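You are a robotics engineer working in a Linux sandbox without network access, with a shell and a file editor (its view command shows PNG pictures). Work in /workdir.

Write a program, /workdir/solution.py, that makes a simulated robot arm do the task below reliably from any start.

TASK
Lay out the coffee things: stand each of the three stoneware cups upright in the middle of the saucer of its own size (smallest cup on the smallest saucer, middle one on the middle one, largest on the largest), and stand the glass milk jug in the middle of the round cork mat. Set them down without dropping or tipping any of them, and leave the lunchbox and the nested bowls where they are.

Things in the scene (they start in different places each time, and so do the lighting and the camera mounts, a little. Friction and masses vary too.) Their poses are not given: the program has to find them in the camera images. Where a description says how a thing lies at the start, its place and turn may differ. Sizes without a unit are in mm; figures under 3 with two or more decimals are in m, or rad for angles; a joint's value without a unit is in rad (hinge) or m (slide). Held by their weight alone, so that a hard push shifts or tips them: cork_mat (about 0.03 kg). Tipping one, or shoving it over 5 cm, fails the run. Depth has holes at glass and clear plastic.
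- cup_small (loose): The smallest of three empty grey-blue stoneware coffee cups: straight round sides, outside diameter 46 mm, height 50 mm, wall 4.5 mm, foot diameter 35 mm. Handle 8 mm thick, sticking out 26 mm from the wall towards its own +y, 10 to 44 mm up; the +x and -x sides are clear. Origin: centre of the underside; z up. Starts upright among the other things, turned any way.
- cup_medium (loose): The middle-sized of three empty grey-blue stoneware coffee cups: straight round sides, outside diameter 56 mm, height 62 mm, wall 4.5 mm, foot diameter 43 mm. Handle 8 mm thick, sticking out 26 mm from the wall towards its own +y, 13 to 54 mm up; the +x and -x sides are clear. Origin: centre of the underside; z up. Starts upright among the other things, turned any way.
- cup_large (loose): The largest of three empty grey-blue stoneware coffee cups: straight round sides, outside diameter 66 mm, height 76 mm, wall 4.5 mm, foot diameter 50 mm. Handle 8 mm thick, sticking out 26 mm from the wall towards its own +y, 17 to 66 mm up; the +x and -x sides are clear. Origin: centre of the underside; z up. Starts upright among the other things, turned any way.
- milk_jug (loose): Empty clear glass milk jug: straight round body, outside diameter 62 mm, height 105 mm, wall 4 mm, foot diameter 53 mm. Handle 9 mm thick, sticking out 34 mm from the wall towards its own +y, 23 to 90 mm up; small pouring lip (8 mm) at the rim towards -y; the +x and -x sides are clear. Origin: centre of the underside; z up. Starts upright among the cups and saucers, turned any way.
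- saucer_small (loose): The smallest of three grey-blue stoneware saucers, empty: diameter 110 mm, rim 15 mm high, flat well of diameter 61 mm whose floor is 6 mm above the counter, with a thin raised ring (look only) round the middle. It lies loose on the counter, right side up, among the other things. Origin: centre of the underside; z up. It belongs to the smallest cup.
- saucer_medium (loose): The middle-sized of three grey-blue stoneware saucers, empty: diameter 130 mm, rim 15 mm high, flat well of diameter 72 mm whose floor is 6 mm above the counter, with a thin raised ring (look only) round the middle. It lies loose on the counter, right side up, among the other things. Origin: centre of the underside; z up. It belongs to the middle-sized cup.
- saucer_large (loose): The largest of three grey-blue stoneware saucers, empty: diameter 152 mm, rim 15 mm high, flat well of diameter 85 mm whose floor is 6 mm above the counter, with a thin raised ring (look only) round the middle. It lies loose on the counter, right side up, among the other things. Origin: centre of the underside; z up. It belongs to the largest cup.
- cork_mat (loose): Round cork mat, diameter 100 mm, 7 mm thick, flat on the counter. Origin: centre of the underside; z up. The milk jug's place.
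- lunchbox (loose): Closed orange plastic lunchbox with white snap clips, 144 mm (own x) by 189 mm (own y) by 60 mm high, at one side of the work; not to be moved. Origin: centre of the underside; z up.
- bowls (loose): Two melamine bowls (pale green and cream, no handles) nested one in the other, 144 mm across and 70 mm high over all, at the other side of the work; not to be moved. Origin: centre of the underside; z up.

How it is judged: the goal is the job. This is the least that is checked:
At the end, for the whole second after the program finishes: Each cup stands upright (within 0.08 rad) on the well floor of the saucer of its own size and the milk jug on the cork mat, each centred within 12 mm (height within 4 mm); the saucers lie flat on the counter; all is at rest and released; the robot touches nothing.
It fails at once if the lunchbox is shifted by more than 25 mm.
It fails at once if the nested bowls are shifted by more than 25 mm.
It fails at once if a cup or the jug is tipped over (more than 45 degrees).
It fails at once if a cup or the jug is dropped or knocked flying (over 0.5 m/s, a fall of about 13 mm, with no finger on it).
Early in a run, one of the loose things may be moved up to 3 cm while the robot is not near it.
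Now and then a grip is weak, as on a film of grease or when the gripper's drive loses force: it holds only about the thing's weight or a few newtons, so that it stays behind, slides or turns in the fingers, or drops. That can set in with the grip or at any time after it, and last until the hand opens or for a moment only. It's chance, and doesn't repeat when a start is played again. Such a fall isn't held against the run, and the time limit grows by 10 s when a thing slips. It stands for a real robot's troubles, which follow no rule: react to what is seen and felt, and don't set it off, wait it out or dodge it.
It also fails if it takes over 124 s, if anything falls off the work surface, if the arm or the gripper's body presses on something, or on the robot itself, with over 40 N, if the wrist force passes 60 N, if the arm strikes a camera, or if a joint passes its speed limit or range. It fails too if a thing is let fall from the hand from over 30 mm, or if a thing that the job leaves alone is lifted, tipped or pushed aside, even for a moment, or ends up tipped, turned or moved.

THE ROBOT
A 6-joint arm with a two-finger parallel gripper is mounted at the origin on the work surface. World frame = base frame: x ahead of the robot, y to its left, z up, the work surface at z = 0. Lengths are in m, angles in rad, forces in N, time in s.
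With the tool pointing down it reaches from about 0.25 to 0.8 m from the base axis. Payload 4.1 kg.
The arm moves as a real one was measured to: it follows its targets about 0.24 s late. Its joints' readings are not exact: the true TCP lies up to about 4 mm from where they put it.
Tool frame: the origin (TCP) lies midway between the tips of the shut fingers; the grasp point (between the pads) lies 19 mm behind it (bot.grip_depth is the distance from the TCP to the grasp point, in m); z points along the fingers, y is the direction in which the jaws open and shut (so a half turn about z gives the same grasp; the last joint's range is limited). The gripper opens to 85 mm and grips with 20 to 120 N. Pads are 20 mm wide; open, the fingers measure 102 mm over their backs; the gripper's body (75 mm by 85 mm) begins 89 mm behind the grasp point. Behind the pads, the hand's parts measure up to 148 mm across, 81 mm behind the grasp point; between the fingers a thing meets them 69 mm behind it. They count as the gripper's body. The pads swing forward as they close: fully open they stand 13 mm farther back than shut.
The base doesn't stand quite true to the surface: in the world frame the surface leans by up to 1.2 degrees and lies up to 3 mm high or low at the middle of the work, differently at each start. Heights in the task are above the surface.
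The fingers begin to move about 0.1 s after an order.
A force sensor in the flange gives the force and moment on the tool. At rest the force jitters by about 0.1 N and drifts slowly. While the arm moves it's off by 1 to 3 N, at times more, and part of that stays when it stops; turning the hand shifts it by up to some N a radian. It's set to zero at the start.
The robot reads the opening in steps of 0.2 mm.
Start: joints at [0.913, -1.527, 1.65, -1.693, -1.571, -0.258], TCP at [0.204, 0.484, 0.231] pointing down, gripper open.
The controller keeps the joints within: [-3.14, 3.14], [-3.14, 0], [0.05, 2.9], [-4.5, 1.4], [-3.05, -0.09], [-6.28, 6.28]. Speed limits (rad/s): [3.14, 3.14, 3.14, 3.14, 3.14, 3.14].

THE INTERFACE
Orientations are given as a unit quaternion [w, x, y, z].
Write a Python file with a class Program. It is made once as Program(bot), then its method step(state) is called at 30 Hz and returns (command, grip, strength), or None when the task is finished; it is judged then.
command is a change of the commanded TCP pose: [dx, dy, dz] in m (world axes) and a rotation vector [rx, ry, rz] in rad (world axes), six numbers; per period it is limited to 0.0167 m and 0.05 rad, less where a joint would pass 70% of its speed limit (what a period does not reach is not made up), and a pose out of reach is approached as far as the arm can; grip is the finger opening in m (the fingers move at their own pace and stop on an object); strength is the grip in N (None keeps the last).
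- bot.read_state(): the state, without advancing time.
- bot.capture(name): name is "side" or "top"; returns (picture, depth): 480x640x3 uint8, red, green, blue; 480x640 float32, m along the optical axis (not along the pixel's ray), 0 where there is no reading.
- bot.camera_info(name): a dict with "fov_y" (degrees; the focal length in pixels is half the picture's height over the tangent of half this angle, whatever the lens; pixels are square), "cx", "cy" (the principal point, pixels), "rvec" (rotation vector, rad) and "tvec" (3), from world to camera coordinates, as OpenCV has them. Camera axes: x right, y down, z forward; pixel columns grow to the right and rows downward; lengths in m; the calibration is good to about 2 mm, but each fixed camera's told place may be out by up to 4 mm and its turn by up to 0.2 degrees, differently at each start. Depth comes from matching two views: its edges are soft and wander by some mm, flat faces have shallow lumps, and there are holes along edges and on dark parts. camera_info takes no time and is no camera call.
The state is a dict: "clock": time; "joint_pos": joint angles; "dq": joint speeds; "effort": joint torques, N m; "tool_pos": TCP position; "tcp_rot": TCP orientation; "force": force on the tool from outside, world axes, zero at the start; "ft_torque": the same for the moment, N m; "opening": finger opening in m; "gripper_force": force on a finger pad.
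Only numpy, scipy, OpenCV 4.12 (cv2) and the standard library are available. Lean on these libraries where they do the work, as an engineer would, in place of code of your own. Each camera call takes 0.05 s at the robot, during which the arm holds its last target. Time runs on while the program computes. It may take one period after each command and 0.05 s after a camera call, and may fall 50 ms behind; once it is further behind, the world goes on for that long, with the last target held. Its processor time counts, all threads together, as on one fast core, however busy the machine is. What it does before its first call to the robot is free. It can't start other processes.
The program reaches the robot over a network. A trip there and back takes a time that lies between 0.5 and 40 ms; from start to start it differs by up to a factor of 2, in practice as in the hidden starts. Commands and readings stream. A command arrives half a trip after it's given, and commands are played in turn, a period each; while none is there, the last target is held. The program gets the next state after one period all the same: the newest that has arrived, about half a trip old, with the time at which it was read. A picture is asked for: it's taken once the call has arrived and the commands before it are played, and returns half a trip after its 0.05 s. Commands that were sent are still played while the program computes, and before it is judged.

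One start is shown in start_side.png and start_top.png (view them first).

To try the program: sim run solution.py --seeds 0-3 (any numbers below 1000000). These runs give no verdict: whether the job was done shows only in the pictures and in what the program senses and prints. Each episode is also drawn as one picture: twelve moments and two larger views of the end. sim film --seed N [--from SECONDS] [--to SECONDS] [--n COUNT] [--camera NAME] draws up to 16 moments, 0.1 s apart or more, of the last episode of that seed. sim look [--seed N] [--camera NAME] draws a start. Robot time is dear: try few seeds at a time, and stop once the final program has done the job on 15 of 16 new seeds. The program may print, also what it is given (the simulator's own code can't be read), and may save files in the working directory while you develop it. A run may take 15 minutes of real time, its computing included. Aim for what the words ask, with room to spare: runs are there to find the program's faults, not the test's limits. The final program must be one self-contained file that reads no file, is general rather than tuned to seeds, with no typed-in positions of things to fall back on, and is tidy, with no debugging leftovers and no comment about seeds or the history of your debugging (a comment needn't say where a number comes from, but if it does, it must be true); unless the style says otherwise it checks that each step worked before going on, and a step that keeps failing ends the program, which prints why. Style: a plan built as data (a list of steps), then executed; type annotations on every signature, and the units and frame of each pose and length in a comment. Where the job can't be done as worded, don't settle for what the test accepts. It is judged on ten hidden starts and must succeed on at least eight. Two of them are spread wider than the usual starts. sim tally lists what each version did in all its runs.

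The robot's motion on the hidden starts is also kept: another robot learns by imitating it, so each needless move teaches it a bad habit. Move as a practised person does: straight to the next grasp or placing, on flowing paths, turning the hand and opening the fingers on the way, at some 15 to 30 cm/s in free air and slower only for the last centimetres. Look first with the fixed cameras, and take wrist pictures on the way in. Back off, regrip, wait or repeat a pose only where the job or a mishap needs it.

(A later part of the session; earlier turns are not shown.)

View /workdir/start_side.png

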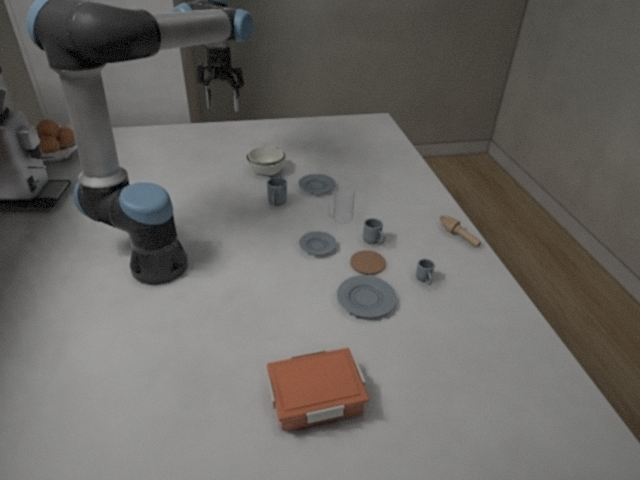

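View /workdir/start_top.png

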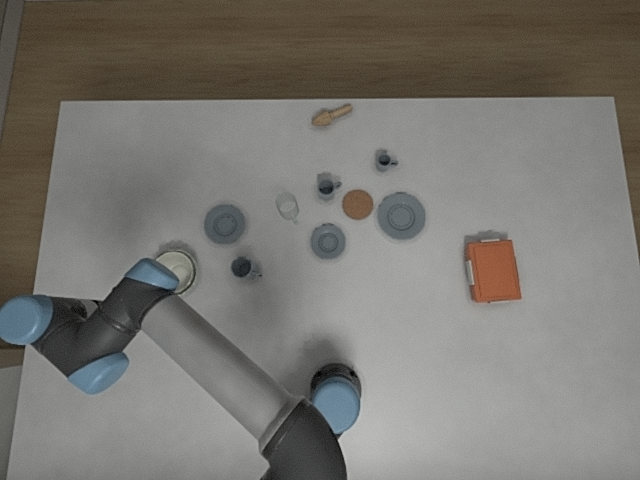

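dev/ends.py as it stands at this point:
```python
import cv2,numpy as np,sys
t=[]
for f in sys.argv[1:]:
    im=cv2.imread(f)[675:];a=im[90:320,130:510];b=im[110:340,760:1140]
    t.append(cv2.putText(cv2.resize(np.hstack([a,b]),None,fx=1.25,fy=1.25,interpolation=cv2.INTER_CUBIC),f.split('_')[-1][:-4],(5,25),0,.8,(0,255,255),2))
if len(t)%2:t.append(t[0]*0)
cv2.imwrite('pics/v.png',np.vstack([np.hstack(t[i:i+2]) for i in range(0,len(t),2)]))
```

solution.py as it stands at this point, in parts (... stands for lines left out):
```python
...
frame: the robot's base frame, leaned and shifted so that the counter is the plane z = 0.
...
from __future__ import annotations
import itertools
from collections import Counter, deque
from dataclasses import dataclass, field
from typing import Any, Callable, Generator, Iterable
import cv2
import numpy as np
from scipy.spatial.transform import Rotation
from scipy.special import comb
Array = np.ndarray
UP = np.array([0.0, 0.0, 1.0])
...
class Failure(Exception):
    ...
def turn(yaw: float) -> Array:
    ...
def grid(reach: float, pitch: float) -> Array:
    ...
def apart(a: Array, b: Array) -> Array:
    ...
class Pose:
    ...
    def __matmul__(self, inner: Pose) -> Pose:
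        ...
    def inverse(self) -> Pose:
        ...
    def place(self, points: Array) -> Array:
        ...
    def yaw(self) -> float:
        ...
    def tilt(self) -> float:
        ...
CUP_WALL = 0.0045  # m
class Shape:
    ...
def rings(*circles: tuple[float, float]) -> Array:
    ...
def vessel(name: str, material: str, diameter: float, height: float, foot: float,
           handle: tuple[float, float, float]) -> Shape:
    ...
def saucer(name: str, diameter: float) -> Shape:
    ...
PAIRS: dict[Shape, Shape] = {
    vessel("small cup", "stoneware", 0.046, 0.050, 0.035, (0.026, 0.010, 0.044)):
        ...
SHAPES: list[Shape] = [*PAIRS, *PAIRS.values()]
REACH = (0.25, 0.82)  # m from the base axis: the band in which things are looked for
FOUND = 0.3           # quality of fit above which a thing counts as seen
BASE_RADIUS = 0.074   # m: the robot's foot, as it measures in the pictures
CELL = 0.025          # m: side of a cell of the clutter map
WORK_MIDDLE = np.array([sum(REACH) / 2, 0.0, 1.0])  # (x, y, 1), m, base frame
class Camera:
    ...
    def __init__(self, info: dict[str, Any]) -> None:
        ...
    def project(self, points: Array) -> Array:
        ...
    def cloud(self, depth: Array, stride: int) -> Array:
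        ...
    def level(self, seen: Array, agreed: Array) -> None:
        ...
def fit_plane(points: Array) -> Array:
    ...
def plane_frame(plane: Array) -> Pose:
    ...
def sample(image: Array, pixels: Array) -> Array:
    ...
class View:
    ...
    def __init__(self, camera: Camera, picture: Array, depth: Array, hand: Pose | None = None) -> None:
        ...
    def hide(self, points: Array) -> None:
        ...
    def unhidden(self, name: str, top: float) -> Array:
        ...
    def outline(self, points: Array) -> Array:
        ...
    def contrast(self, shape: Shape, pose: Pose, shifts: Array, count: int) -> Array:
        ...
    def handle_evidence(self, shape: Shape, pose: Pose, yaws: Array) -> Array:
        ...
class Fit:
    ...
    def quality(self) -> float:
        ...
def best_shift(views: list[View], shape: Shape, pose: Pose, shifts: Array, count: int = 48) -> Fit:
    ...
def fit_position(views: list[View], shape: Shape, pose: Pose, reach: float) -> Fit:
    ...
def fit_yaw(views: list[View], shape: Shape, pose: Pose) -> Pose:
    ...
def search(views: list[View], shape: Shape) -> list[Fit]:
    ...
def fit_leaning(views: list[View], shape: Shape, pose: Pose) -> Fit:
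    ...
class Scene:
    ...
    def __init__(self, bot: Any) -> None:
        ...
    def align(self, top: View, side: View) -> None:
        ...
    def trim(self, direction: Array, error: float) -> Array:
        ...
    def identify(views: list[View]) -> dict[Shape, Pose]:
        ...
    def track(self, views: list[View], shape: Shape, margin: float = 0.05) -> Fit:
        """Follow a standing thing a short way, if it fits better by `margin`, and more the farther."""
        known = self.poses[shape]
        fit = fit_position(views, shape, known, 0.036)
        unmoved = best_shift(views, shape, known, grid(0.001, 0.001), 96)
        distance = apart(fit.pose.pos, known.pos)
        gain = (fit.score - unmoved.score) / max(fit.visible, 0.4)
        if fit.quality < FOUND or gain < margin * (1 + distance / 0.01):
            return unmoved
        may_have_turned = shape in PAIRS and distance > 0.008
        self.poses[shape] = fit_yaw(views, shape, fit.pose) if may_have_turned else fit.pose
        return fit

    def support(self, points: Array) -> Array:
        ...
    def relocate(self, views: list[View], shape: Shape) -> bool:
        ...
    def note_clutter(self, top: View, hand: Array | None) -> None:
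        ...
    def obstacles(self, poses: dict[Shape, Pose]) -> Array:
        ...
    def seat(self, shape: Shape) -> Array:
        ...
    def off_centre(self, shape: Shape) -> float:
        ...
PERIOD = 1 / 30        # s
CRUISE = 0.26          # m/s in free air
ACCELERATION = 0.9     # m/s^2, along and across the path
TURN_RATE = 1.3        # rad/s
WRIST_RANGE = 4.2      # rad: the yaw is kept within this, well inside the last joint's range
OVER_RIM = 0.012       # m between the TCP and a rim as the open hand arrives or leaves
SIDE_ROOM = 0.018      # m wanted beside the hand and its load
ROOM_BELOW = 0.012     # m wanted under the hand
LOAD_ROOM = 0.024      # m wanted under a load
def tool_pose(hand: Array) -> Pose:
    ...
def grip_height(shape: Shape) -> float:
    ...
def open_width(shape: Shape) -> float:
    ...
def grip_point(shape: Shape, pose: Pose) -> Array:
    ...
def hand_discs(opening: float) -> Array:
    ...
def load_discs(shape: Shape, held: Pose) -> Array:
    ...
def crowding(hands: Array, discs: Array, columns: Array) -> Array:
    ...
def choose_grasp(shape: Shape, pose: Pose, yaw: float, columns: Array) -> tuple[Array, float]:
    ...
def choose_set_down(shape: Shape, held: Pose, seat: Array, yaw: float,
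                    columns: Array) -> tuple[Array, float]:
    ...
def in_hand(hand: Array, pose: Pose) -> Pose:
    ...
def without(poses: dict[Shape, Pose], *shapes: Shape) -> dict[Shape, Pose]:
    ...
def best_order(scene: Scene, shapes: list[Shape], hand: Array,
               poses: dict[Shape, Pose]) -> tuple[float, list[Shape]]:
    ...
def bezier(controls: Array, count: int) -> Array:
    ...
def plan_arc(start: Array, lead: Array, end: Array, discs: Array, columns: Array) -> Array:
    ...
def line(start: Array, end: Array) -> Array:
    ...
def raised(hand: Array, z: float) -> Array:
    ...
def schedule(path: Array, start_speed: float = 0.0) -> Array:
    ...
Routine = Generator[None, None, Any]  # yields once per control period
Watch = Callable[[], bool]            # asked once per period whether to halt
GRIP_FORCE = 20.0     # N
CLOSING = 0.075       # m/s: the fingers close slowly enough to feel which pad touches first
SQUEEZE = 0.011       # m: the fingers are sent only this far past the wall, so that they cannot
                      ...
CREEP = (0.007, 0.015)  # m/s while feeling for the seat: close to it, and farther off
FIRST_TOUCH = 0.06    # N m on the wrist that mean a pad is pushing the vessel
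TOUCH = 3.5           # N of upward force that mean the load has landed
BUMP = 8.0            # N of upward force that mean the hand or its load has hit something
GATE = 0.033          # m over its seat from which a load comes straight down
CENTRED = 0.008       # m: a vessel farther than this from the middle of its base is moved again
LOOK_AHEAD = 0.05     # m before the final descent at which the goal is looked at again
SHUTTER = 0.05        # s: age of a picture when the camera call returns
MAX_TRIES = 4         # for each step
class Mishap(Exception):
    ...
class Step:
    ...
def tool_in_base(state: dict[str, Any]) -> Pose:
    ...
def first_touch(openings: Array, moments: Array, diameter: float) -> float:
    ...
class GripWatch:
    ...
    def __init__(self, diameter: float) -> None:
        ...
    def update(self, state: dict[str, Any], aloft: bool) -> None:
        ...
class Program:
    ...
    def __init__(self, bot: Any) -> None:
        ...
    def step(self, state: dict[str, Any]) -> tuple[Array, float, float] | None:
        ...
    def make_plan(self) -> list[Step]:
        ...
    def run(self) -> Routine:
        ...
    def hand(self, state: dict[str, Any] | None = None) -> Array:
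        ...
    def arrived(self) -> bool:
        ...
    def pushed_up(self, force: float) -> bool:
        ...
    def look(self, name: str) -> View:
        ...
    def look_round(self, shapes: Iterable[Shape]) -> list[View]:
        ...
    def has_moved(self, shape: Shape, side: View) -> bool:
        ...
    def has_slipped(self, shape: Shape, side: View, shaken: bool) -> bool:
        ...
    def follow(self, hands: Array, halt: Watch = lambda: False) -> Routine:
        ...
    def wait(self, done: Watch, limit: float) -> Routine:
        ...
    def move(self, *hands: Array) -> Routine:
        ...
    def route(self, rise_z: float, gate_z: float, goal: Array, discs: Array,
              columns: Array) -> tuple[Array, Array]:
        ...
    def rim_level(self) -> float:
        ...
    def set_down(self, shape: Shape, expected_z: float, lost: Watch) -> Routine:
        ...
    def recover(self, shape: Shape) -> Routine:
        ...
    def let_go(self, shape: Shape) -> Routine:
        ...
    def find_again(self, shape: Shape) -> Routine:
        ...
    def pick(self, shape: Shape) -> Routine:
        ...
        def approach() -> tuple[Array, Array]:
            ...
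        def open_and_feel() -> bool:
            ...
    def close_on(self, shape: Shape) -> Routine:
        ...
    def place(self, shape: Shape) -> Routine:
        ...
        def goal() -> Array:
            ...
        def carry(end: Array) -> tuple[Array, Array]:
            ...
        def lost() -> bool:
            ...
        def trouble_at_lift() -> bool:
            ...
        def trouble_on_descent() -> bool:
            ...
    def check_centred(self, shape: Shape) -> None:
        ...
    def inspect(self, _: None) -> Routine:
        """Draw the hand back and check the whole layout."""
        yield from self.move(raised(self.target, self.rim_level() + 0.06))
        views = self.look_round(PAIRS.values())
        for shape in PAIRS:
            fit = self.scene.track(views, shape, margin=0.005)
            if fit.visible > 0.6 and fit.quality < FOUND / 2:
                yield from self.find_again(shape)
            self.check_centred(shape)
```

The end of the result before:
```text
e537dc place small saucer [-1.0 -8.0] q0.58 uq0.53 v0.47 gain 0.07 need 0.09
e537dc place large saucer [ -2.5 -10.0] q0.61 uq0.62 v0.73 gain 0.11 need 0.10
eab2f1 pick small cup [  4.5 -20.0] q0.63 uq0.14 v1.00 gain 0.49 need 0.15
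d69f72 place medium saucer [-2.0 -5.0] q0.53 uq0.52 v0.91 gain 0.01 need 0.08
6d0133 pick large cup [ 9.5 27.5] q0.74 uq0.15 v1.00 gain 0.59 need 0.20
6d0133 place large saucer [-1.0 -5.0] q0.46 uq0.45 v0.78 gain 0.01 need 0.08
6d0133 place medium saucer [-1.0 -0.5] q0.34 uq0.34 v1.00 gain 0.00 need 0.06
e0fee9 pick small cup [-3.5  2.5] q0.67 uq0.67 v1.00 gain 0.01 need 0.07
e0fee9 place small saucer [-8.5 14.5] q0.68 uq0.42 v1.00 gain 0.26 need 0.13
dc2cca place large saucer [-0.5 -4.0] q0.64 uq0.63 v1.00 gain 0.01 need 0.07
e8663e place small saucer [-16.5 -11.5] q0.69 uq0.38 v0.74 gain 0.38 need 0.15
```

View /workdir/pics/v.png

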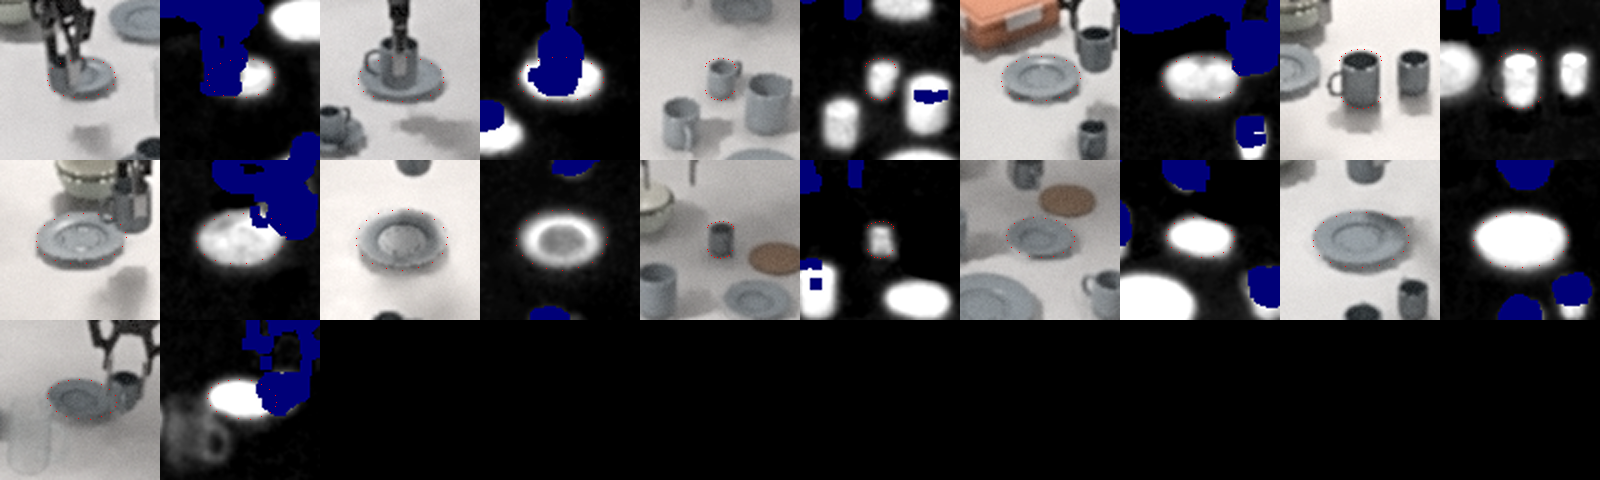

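```bash
cd /workdir; cat dev/ed.py - <<'E' | python3
rep("        gain = (fit.score - unmoved.score) / max(fit.visible, 0.4)\n","        gain = min((fit.score - unmoved.score) / max(fit.visible, 0.4), fit.quality - unmoved.quality)\n")
rep('''            fit = self.scene.track(views, shape, margin=0.005)
            if fit.visible > 0.6 and fit.quality < FOUND / 2:
                yield from self.find_again(shape)
''','''            fit = self.scene.track(views, shape, margin=0.0)
            if fit.visible > 0.6 and fit.quality < FOUND / 2:
                yield from self.find_again(shape)
            elif fit.quality < FOUND:
                print(f"The {shape.name} cannot be seen well; going by where it was last known to stand.")
''')
save()
E
sim run solution.py --seeds 100-107
```

```text
seed 100: ran (27.89 s, 0.84 s of it while the program computed)
  peaks (forces smoothed over 0.04 s; joint_speed as a share of its limit): {'wrist_N': 12.96, 'joint_speed': 0.5}
  printed:
    Done; off centre by 1.1 mm (small cup), 3.0 mm (medium cup), 2.9 mm (large cup), 3.2 mm (milk jug)
seed 101: ran (30.24 s, 0.8 s of it while the program computed)
  peaks (forces smoothed over 0.04 s; joint_speed as a share of its limit): {'wrist_N': 19.56, 'joint_speed': 0.4}
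  printed:
    12.1 s: the large cup has shifted in the fingers
    Done; off centre by 1.6 mm (small cup), 1.6 mm (medium cup), 1.8 mm (large cup), 2.8 mm (milk jug)
seed 102: ran (27.62 s, 0.88 s of it while the program computed)
  peaks (forces smoothed over 0.04 s; joint_speed as a share of its limit): {'wrist_N': 11.5, 'joint_speed': 0.53}
  printed:
    Done; off centre by 2.1 mm (small cup), 0.0 mm (medium cup), 1.5 mm (large cup), 5.1 mm (milk jug)
seed 103: ran (32.17 s, 0.82 s of it while the program computed)
  peaks (forces smoothed over 0.04 s; joint_speed as a share of its limit): {'wrist_N': 19.99, 'joint_speed': 0.34}
  printed:
    7.2 s: the grip on the medium cup went weak; it was put back
    Done; off centre by 4.6 mm (small cup), 4.7 mm (medium cup), 3.4 mm (large cup), 3.5 mm (milk jug)
seed 104: ran (28.94 s, 0.84 s of it while the program computed)
  peaks (forces smoothed over 0.04 s; joint_speed as a share of its limit): {'wrist_N': 13.38, 'joint_speed': 0.4}
  printed:
    Done; off centre by 0.0 mm (small cup), 2.0 mm (medium cup), 5.6 mm (large cup), 6.3 mm (milk jug)
seed 105: ran (26.92 s, 0.76 s of it while the program computed)
  peaks (forces smoothed over 0.04 s; joint_speed as a share of its limit): {'wrist_N': 15.14, 'joint_speed': 0.33}
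  printed:
    Done; off centre by 1.0 mm (small cup), 2.2 mm (medium cup), 0.0 mm (large cup), 3.5 mm (milk jug)
seed 106: ran (26.52 s, 0.78 s of it while the program computed)
  peaks (forces smoothed over 0.04 s; joint_speed as a share of its limit): {'wrist_N': 13.29, 'joint_speed': 0.32}
  printed:
    Done; off centre by 0.0 mm (small cup), 2.5 mm (medium cup), 2.1 mm (large cup), 0.5 mm (milk jug)
seed 107: ran (29.19 s, 0.8 s of it while the program computed)
  peaks (forces smoothed over 0.04 s; joint_speed as a share of its limit): {'wrist_N': 9.15, 'joint_speed': 0.25}
  printed:
    Done; off centre by 2.7 mm (small cup), 4.0 mm (medium cup), 2.5 mm (large cup), 2.1 mm (milk jug)
seed 100 drawn, picture: /workdir/pics/film_50_100.png
seed 101 drawn, picture: /workdir/pics/film_50_101.png
seed 102 drawn, picture: /workdir/pics/film_50_102.png
seed 103 drawn, picture: /workdir/pics/film_50_103.png
seed 104 drawn, picture: /workdir/pics/film_50_104.png
seed 105 drawn, picture: /workdir/pics/film_50_105.png
seed 106 drawn, picture: /workdir/pics/film_50_106.png
seed 107 drawn, picture: /workdir/pics/film_50_107.png
8 run
```

```bash
cd /workdir; python3 dev/ends.py pics/film_50_10?.png; sim tally | tail -12; python3 - <<'E'
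import ast
t=ast.parse(open('/workdir/solution.py').read())
for f in ast.walk(t):
    if isinstance(f,ast.FunctionDef) and (f.returns is None or any(a.annotation is None for a in f.args.args if a.arg!='self')):print('unannotated',f.name)
import re,collections
s=open('/workdir/solution.py').read();c=collections.Counter(re.findall(r'\w+',s))
print([n.name for n in ast.walk(t) if isinstance(n,(ast.FunctionDef,ast.ClassDef)) and c[n.name]<2],[k for k in c if k.isupper() and c[k]<2],max(map(len,s.splitlines())))
E
sed -n '/-- doing/,/^class Mishap/p' solution.py
```

View /workdir/pics/v.png

```text
version 1, dev/grab.py: 4 runs, on seeds 0-3; peak wrist force 0 N, highest fall 0 mm, largest shift of a thing to be left alone 1 mm
version 2, dev/grab.py: 12 runs, on seeds 4-15; peak wrist force 0 N, highest fall 0 mm, largest shift of a thing to be left alone 1 mm
version 3, dev/logged.py: 5 runs, on seeds 0-4; peak wrist force 36 N, highest fall 0 mm, largest shift of a thing to be left alone 1 mm
version 4, dev/logged.py: 3 runs, on seeds 1-2,4; peak wrist force 14 N, highest fall 0 mm, largest shift of a thing to be left alone 1 mm
version 5, dev/logged.py: 5 runs, on seeds 2,4-7; peak wrist force 14 N, highest fall 0 mm, largest shift of a thing to be left alone 1 mm
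version 6, dev/injected.py: 3 runs, on seeds 8-10; peak wrist force 63 N, highest fall 56 mm, largest shift of a thing to be left alone 1 mm
version 7, dev/injected.py: 3 runs, on seeds 8-10; peak wrist force 48 N, highest fall 50 mm, largest shift of a thing to be left alone 1 mm
version 8, dev/injected.py: 3 runs, on seeds 11-13; peak wrist force 15 N, highest fall 73 mm, largest shift of a thing to be left alone 1 mm
version 9, dev/logged.py: 4 runs, on seeds 14-17; peak wrist force 13 N, highest fall 0 mm, largest shift of a thing to be left alone 1 mm
version 10, solution.py as it stands: 8 runs, on seeds 100-107; peak wrist force 20 N, highest fall 0 mm, largest shift of a thing to be left alone 1 mm
['Program', '__matmul__'] ['COUNTER', 'INTER_LINEAR', 'COLOR_RGB2GRAY'] 110
# ------------------------------------------------------------------------------ doing

Routine = Generator[None, None, Any]  # yields once per control period
Watch = Callable[[], bool]            # asked once per period whether to halt

GRIP_FORCE = 20.0     # N
CLOSING = 0.075       # m/s: the fingers close slowly enough to feel which pad touches first
SQUEEZE = 0.011       # m: the fingers are sent only this far past the wall, so that they cannot
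                      # snap shut on the rim of a vessel that has slipped out
CREEP = (0.007, 0.015)  # m/s while feeling for the seat: close to it, and farther off
FIRST_TOUCH = 0.06    # N m on the wrist that mean a pad is pushing the vessel
TOUCH = 3.5           # N of upward force that mean the load has landed
BUMP = 8.0            # N of upward force that mean the hand or its load has hit something
GATE = 0.033          # m over its seat from which a load comes straight down
CENTRED = 0.008       # m: a vessel farther than this from the middle of its base is moved again
LOOK_AHEAD = 0.05     # m before the final descent at which the goal is looked at again
SHUTTER = 0.05        # s: age of a picture when the camera call returns
MAX_TRIES = 4         # for each step


class Mishap(Exception):
```

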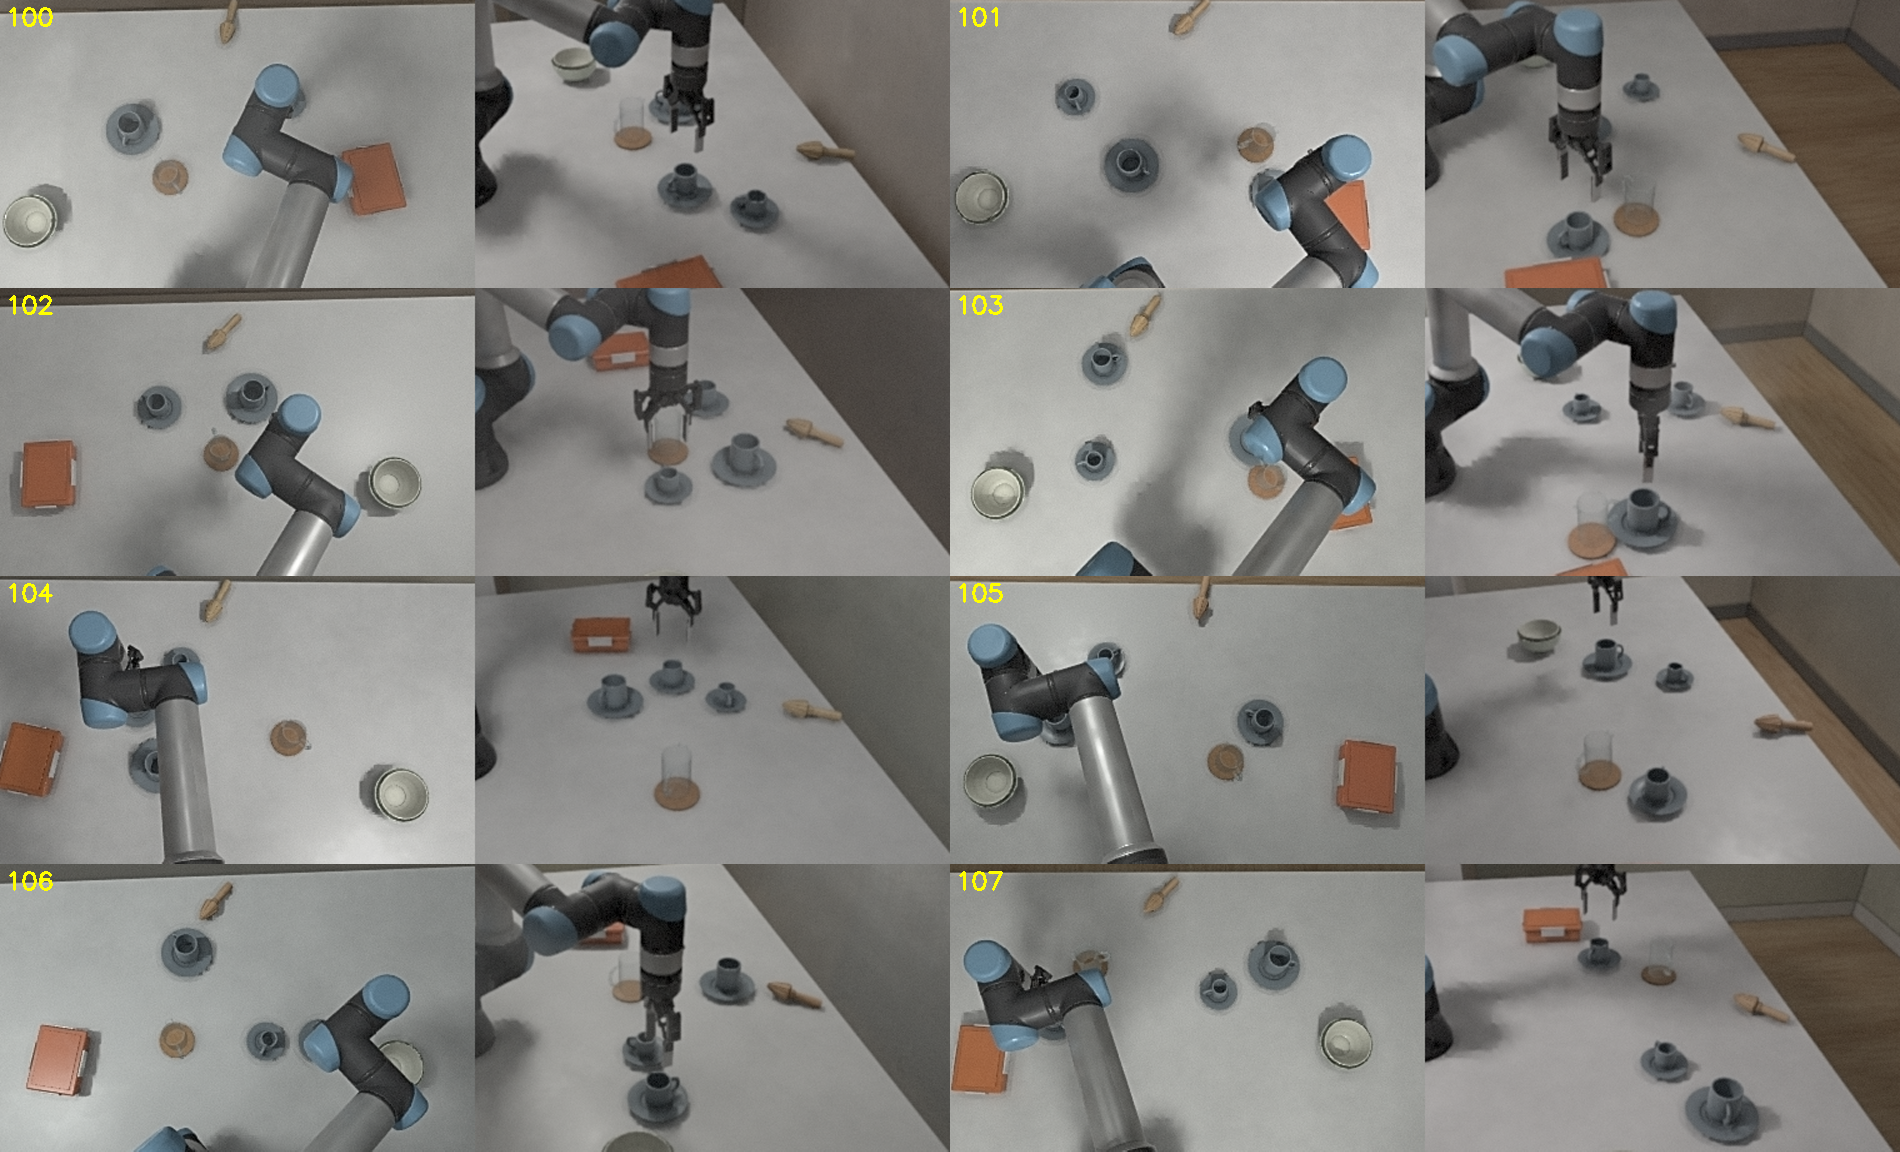

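```bash
cd /workdir; sim run solution.py --seeds 108-115 | grep -v drawn; python3 dev/ends.py $(ls pics/film_*_10[89].png pics/film_*_11[0-5].png); sim tally | tail -1
```

View /workdir/pics/v.png

```text
seed 108: ran (37.36 s, 0.83 s of it while the program computed)
  peaks (forces smoothed over 0.04 s; joint_speed as a share of its limit): {'wrist_N': 10.79, 'joint_speed': 0.24}
  printed:
    8.3 s: the grip on the medium cup went weak; it was put back
    Done; off centre by 1.8 mm (small cup), 4.0 mm (medium cup), 1.6 mm (large cup), 1.6 mm (milk jug)
seed 109: ran (32.03 s, 0.75 s of it while the program computed)
  peaks (forces smoothed over 0.04 s; joint_speed as a share of its limit): {'wrist_N': 11.44, 'joint_speed': 0.3}
  printed:
    Done; off centre by 2.5 mm (small cup), 2.2 mm (medium cup), 2.1 mm (large cup), 1.1 mm (milk jug)
seed 110: ran (35.76 s, 0.74 s of it while the program computed)
  peaks (forces smoothed over 0.04 s; joint_speed as a share of its limit): {'wrist_N': 22.33, 'joint_speed': 0.32}
  printed:
    12.3 s: the milk jug has shifted in the fingers
    22.1 s: the grip on the medium cup went weak; it was put back
    Done; off centre by 5.6 mm (small cup), 2.1 mm (medium cup), 1.8 mm (large cup), 0.5 mm (milk jug)
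seed 111: ran (27.91 s, 0.78 s of it while the program computed)
  peaks (forces smoothed over 0.04 s; joint_speed as a share of its limit): {'wrist_N': 11.34, 'joint_speed': 0.38}
  printed:
    Done; off centre by 5.0 mm (small cup), 2.1 mm (medium cup), 1.1 mm (large cup), 2.5 mm (milk jug)
seed 112: ran (31.17 s, 0.67 s of it while the program computed)
  peaks (forces smoothed over 0.04 s; joint_speed as a share of its limit): {'wrist_N': 13.24, 'joint_speed': 0.3}
  printed:
    Done; off centre by 4.7 mm (small cup), 5.0 mm (medium cup), 5.1 mm (large cup), 4.7 mm (milk jug)
seed 113: ran (32.57 s, 0.64 s of it while the program computed)
  peaks (forces smoothed over 0.04 s; joint_speed as a share of its limit): {'wrist_N': 14.19, 'joint_speed': 0.46}
  printed:
    19.8 s: the grip on the large cup went weak; it was put back
    Done; off centre by 1.8 mm (small cup), 2.5 mm (medium cup), 1.6 mm (large cup), 0.5 mm (milk jug)
seed 114: ran (30.14 s, 0.8 s of it while the program computed)
  peaks (forces smoothed over 0.04 s; joint_speed as a share of its limit): {'wrist_N': 13.29, 'joint_speed': 0.39}
  printed:
    Done; off centre by 4.5 mm (small cup), 2.5 mm (medium cup), 1.8 mm (large cup), 1.6 mm (milk jug)
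seed 115: ran (29.9 s, 0.73 s of it while the program computed)
  peaks (forces smoothed over 0.04 s; joint_speed as a share of its limit): {'wrist_N': 12.04, 'joint_speed': 0.44}
  printed:
    Done; off centre by 1.8 mm (small cup), 2.1 mm (medium cup), 1.8 mm (large cup), 4.6 mm (milk jug)
8 run
version 10, solution.py as it stands: 16 runs, on seeds 100-115; peak wrist force 22 N, highest fall 0 mm, largest shift of a thing to be left alone 1 mm
```

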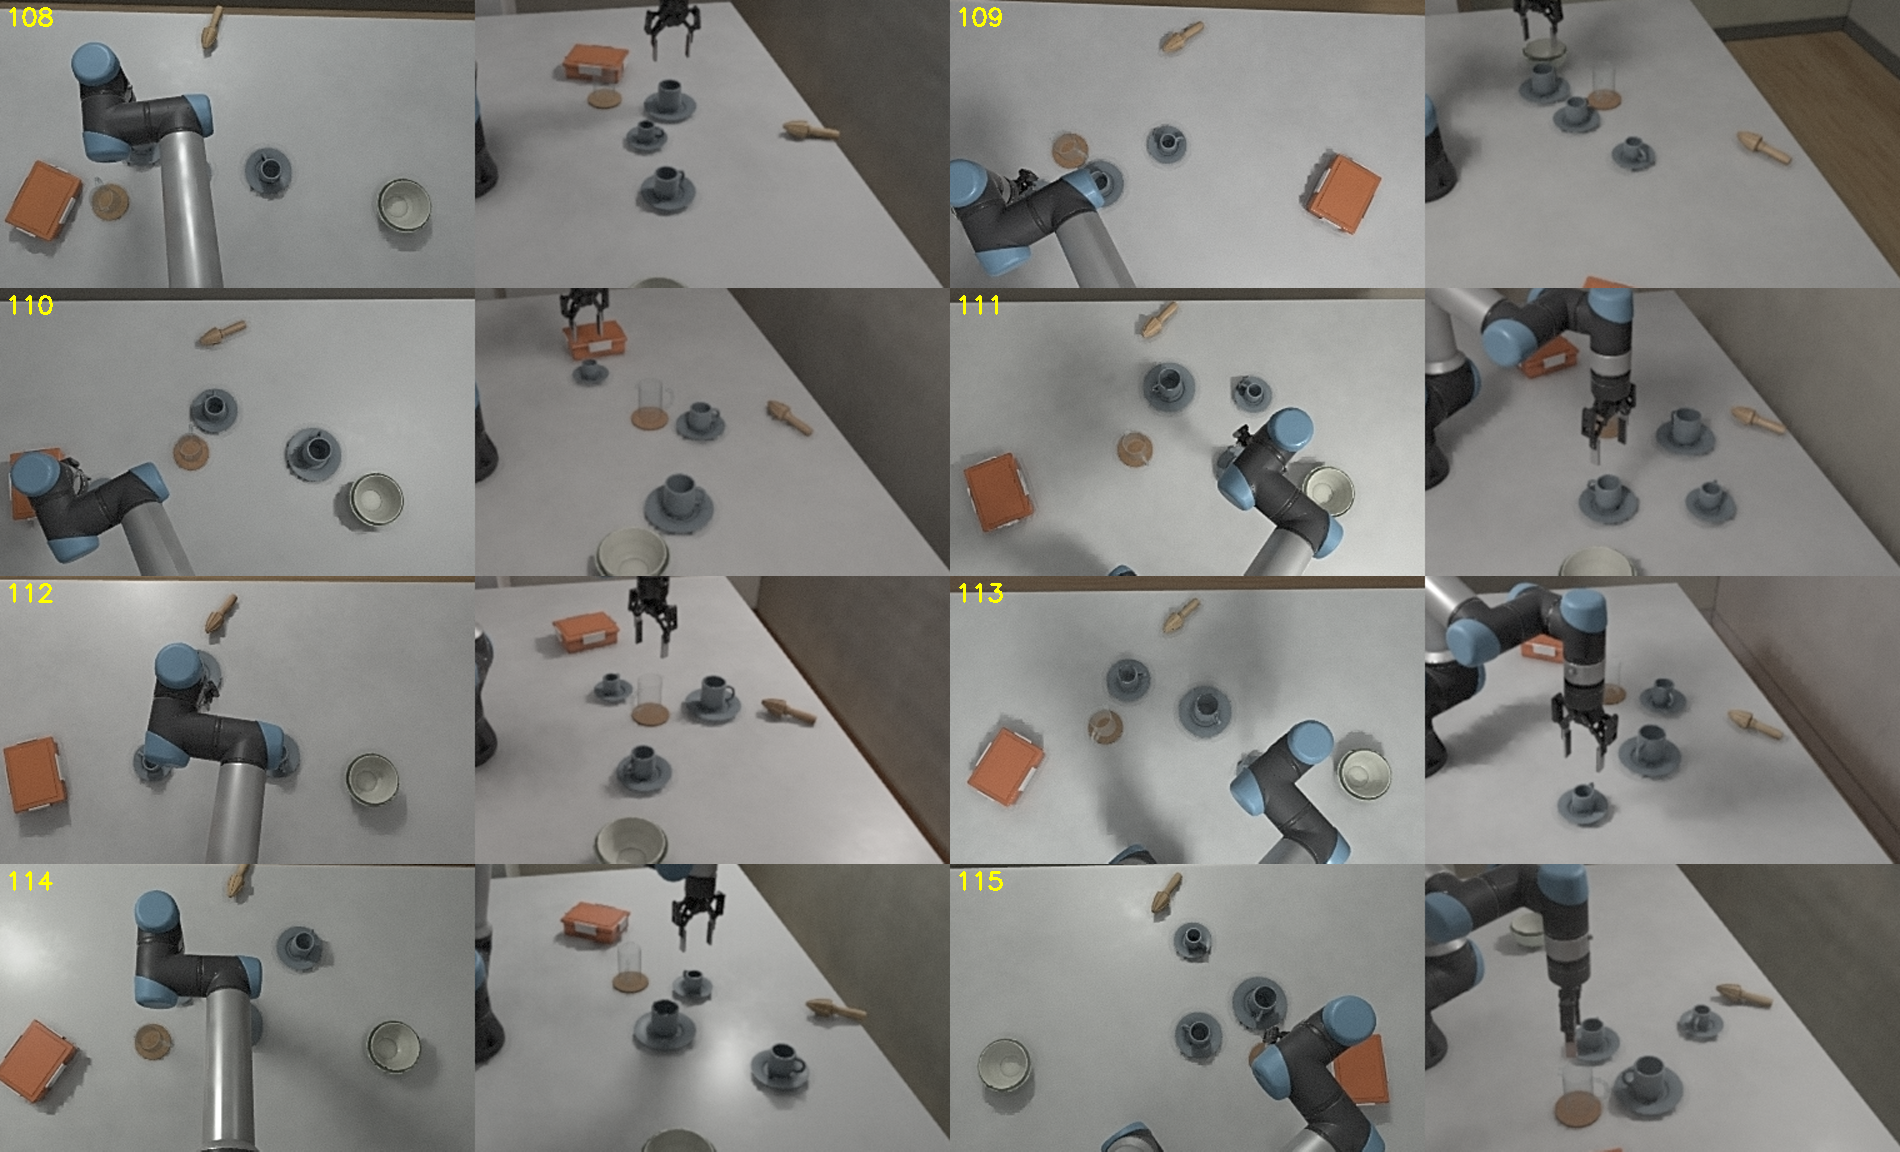

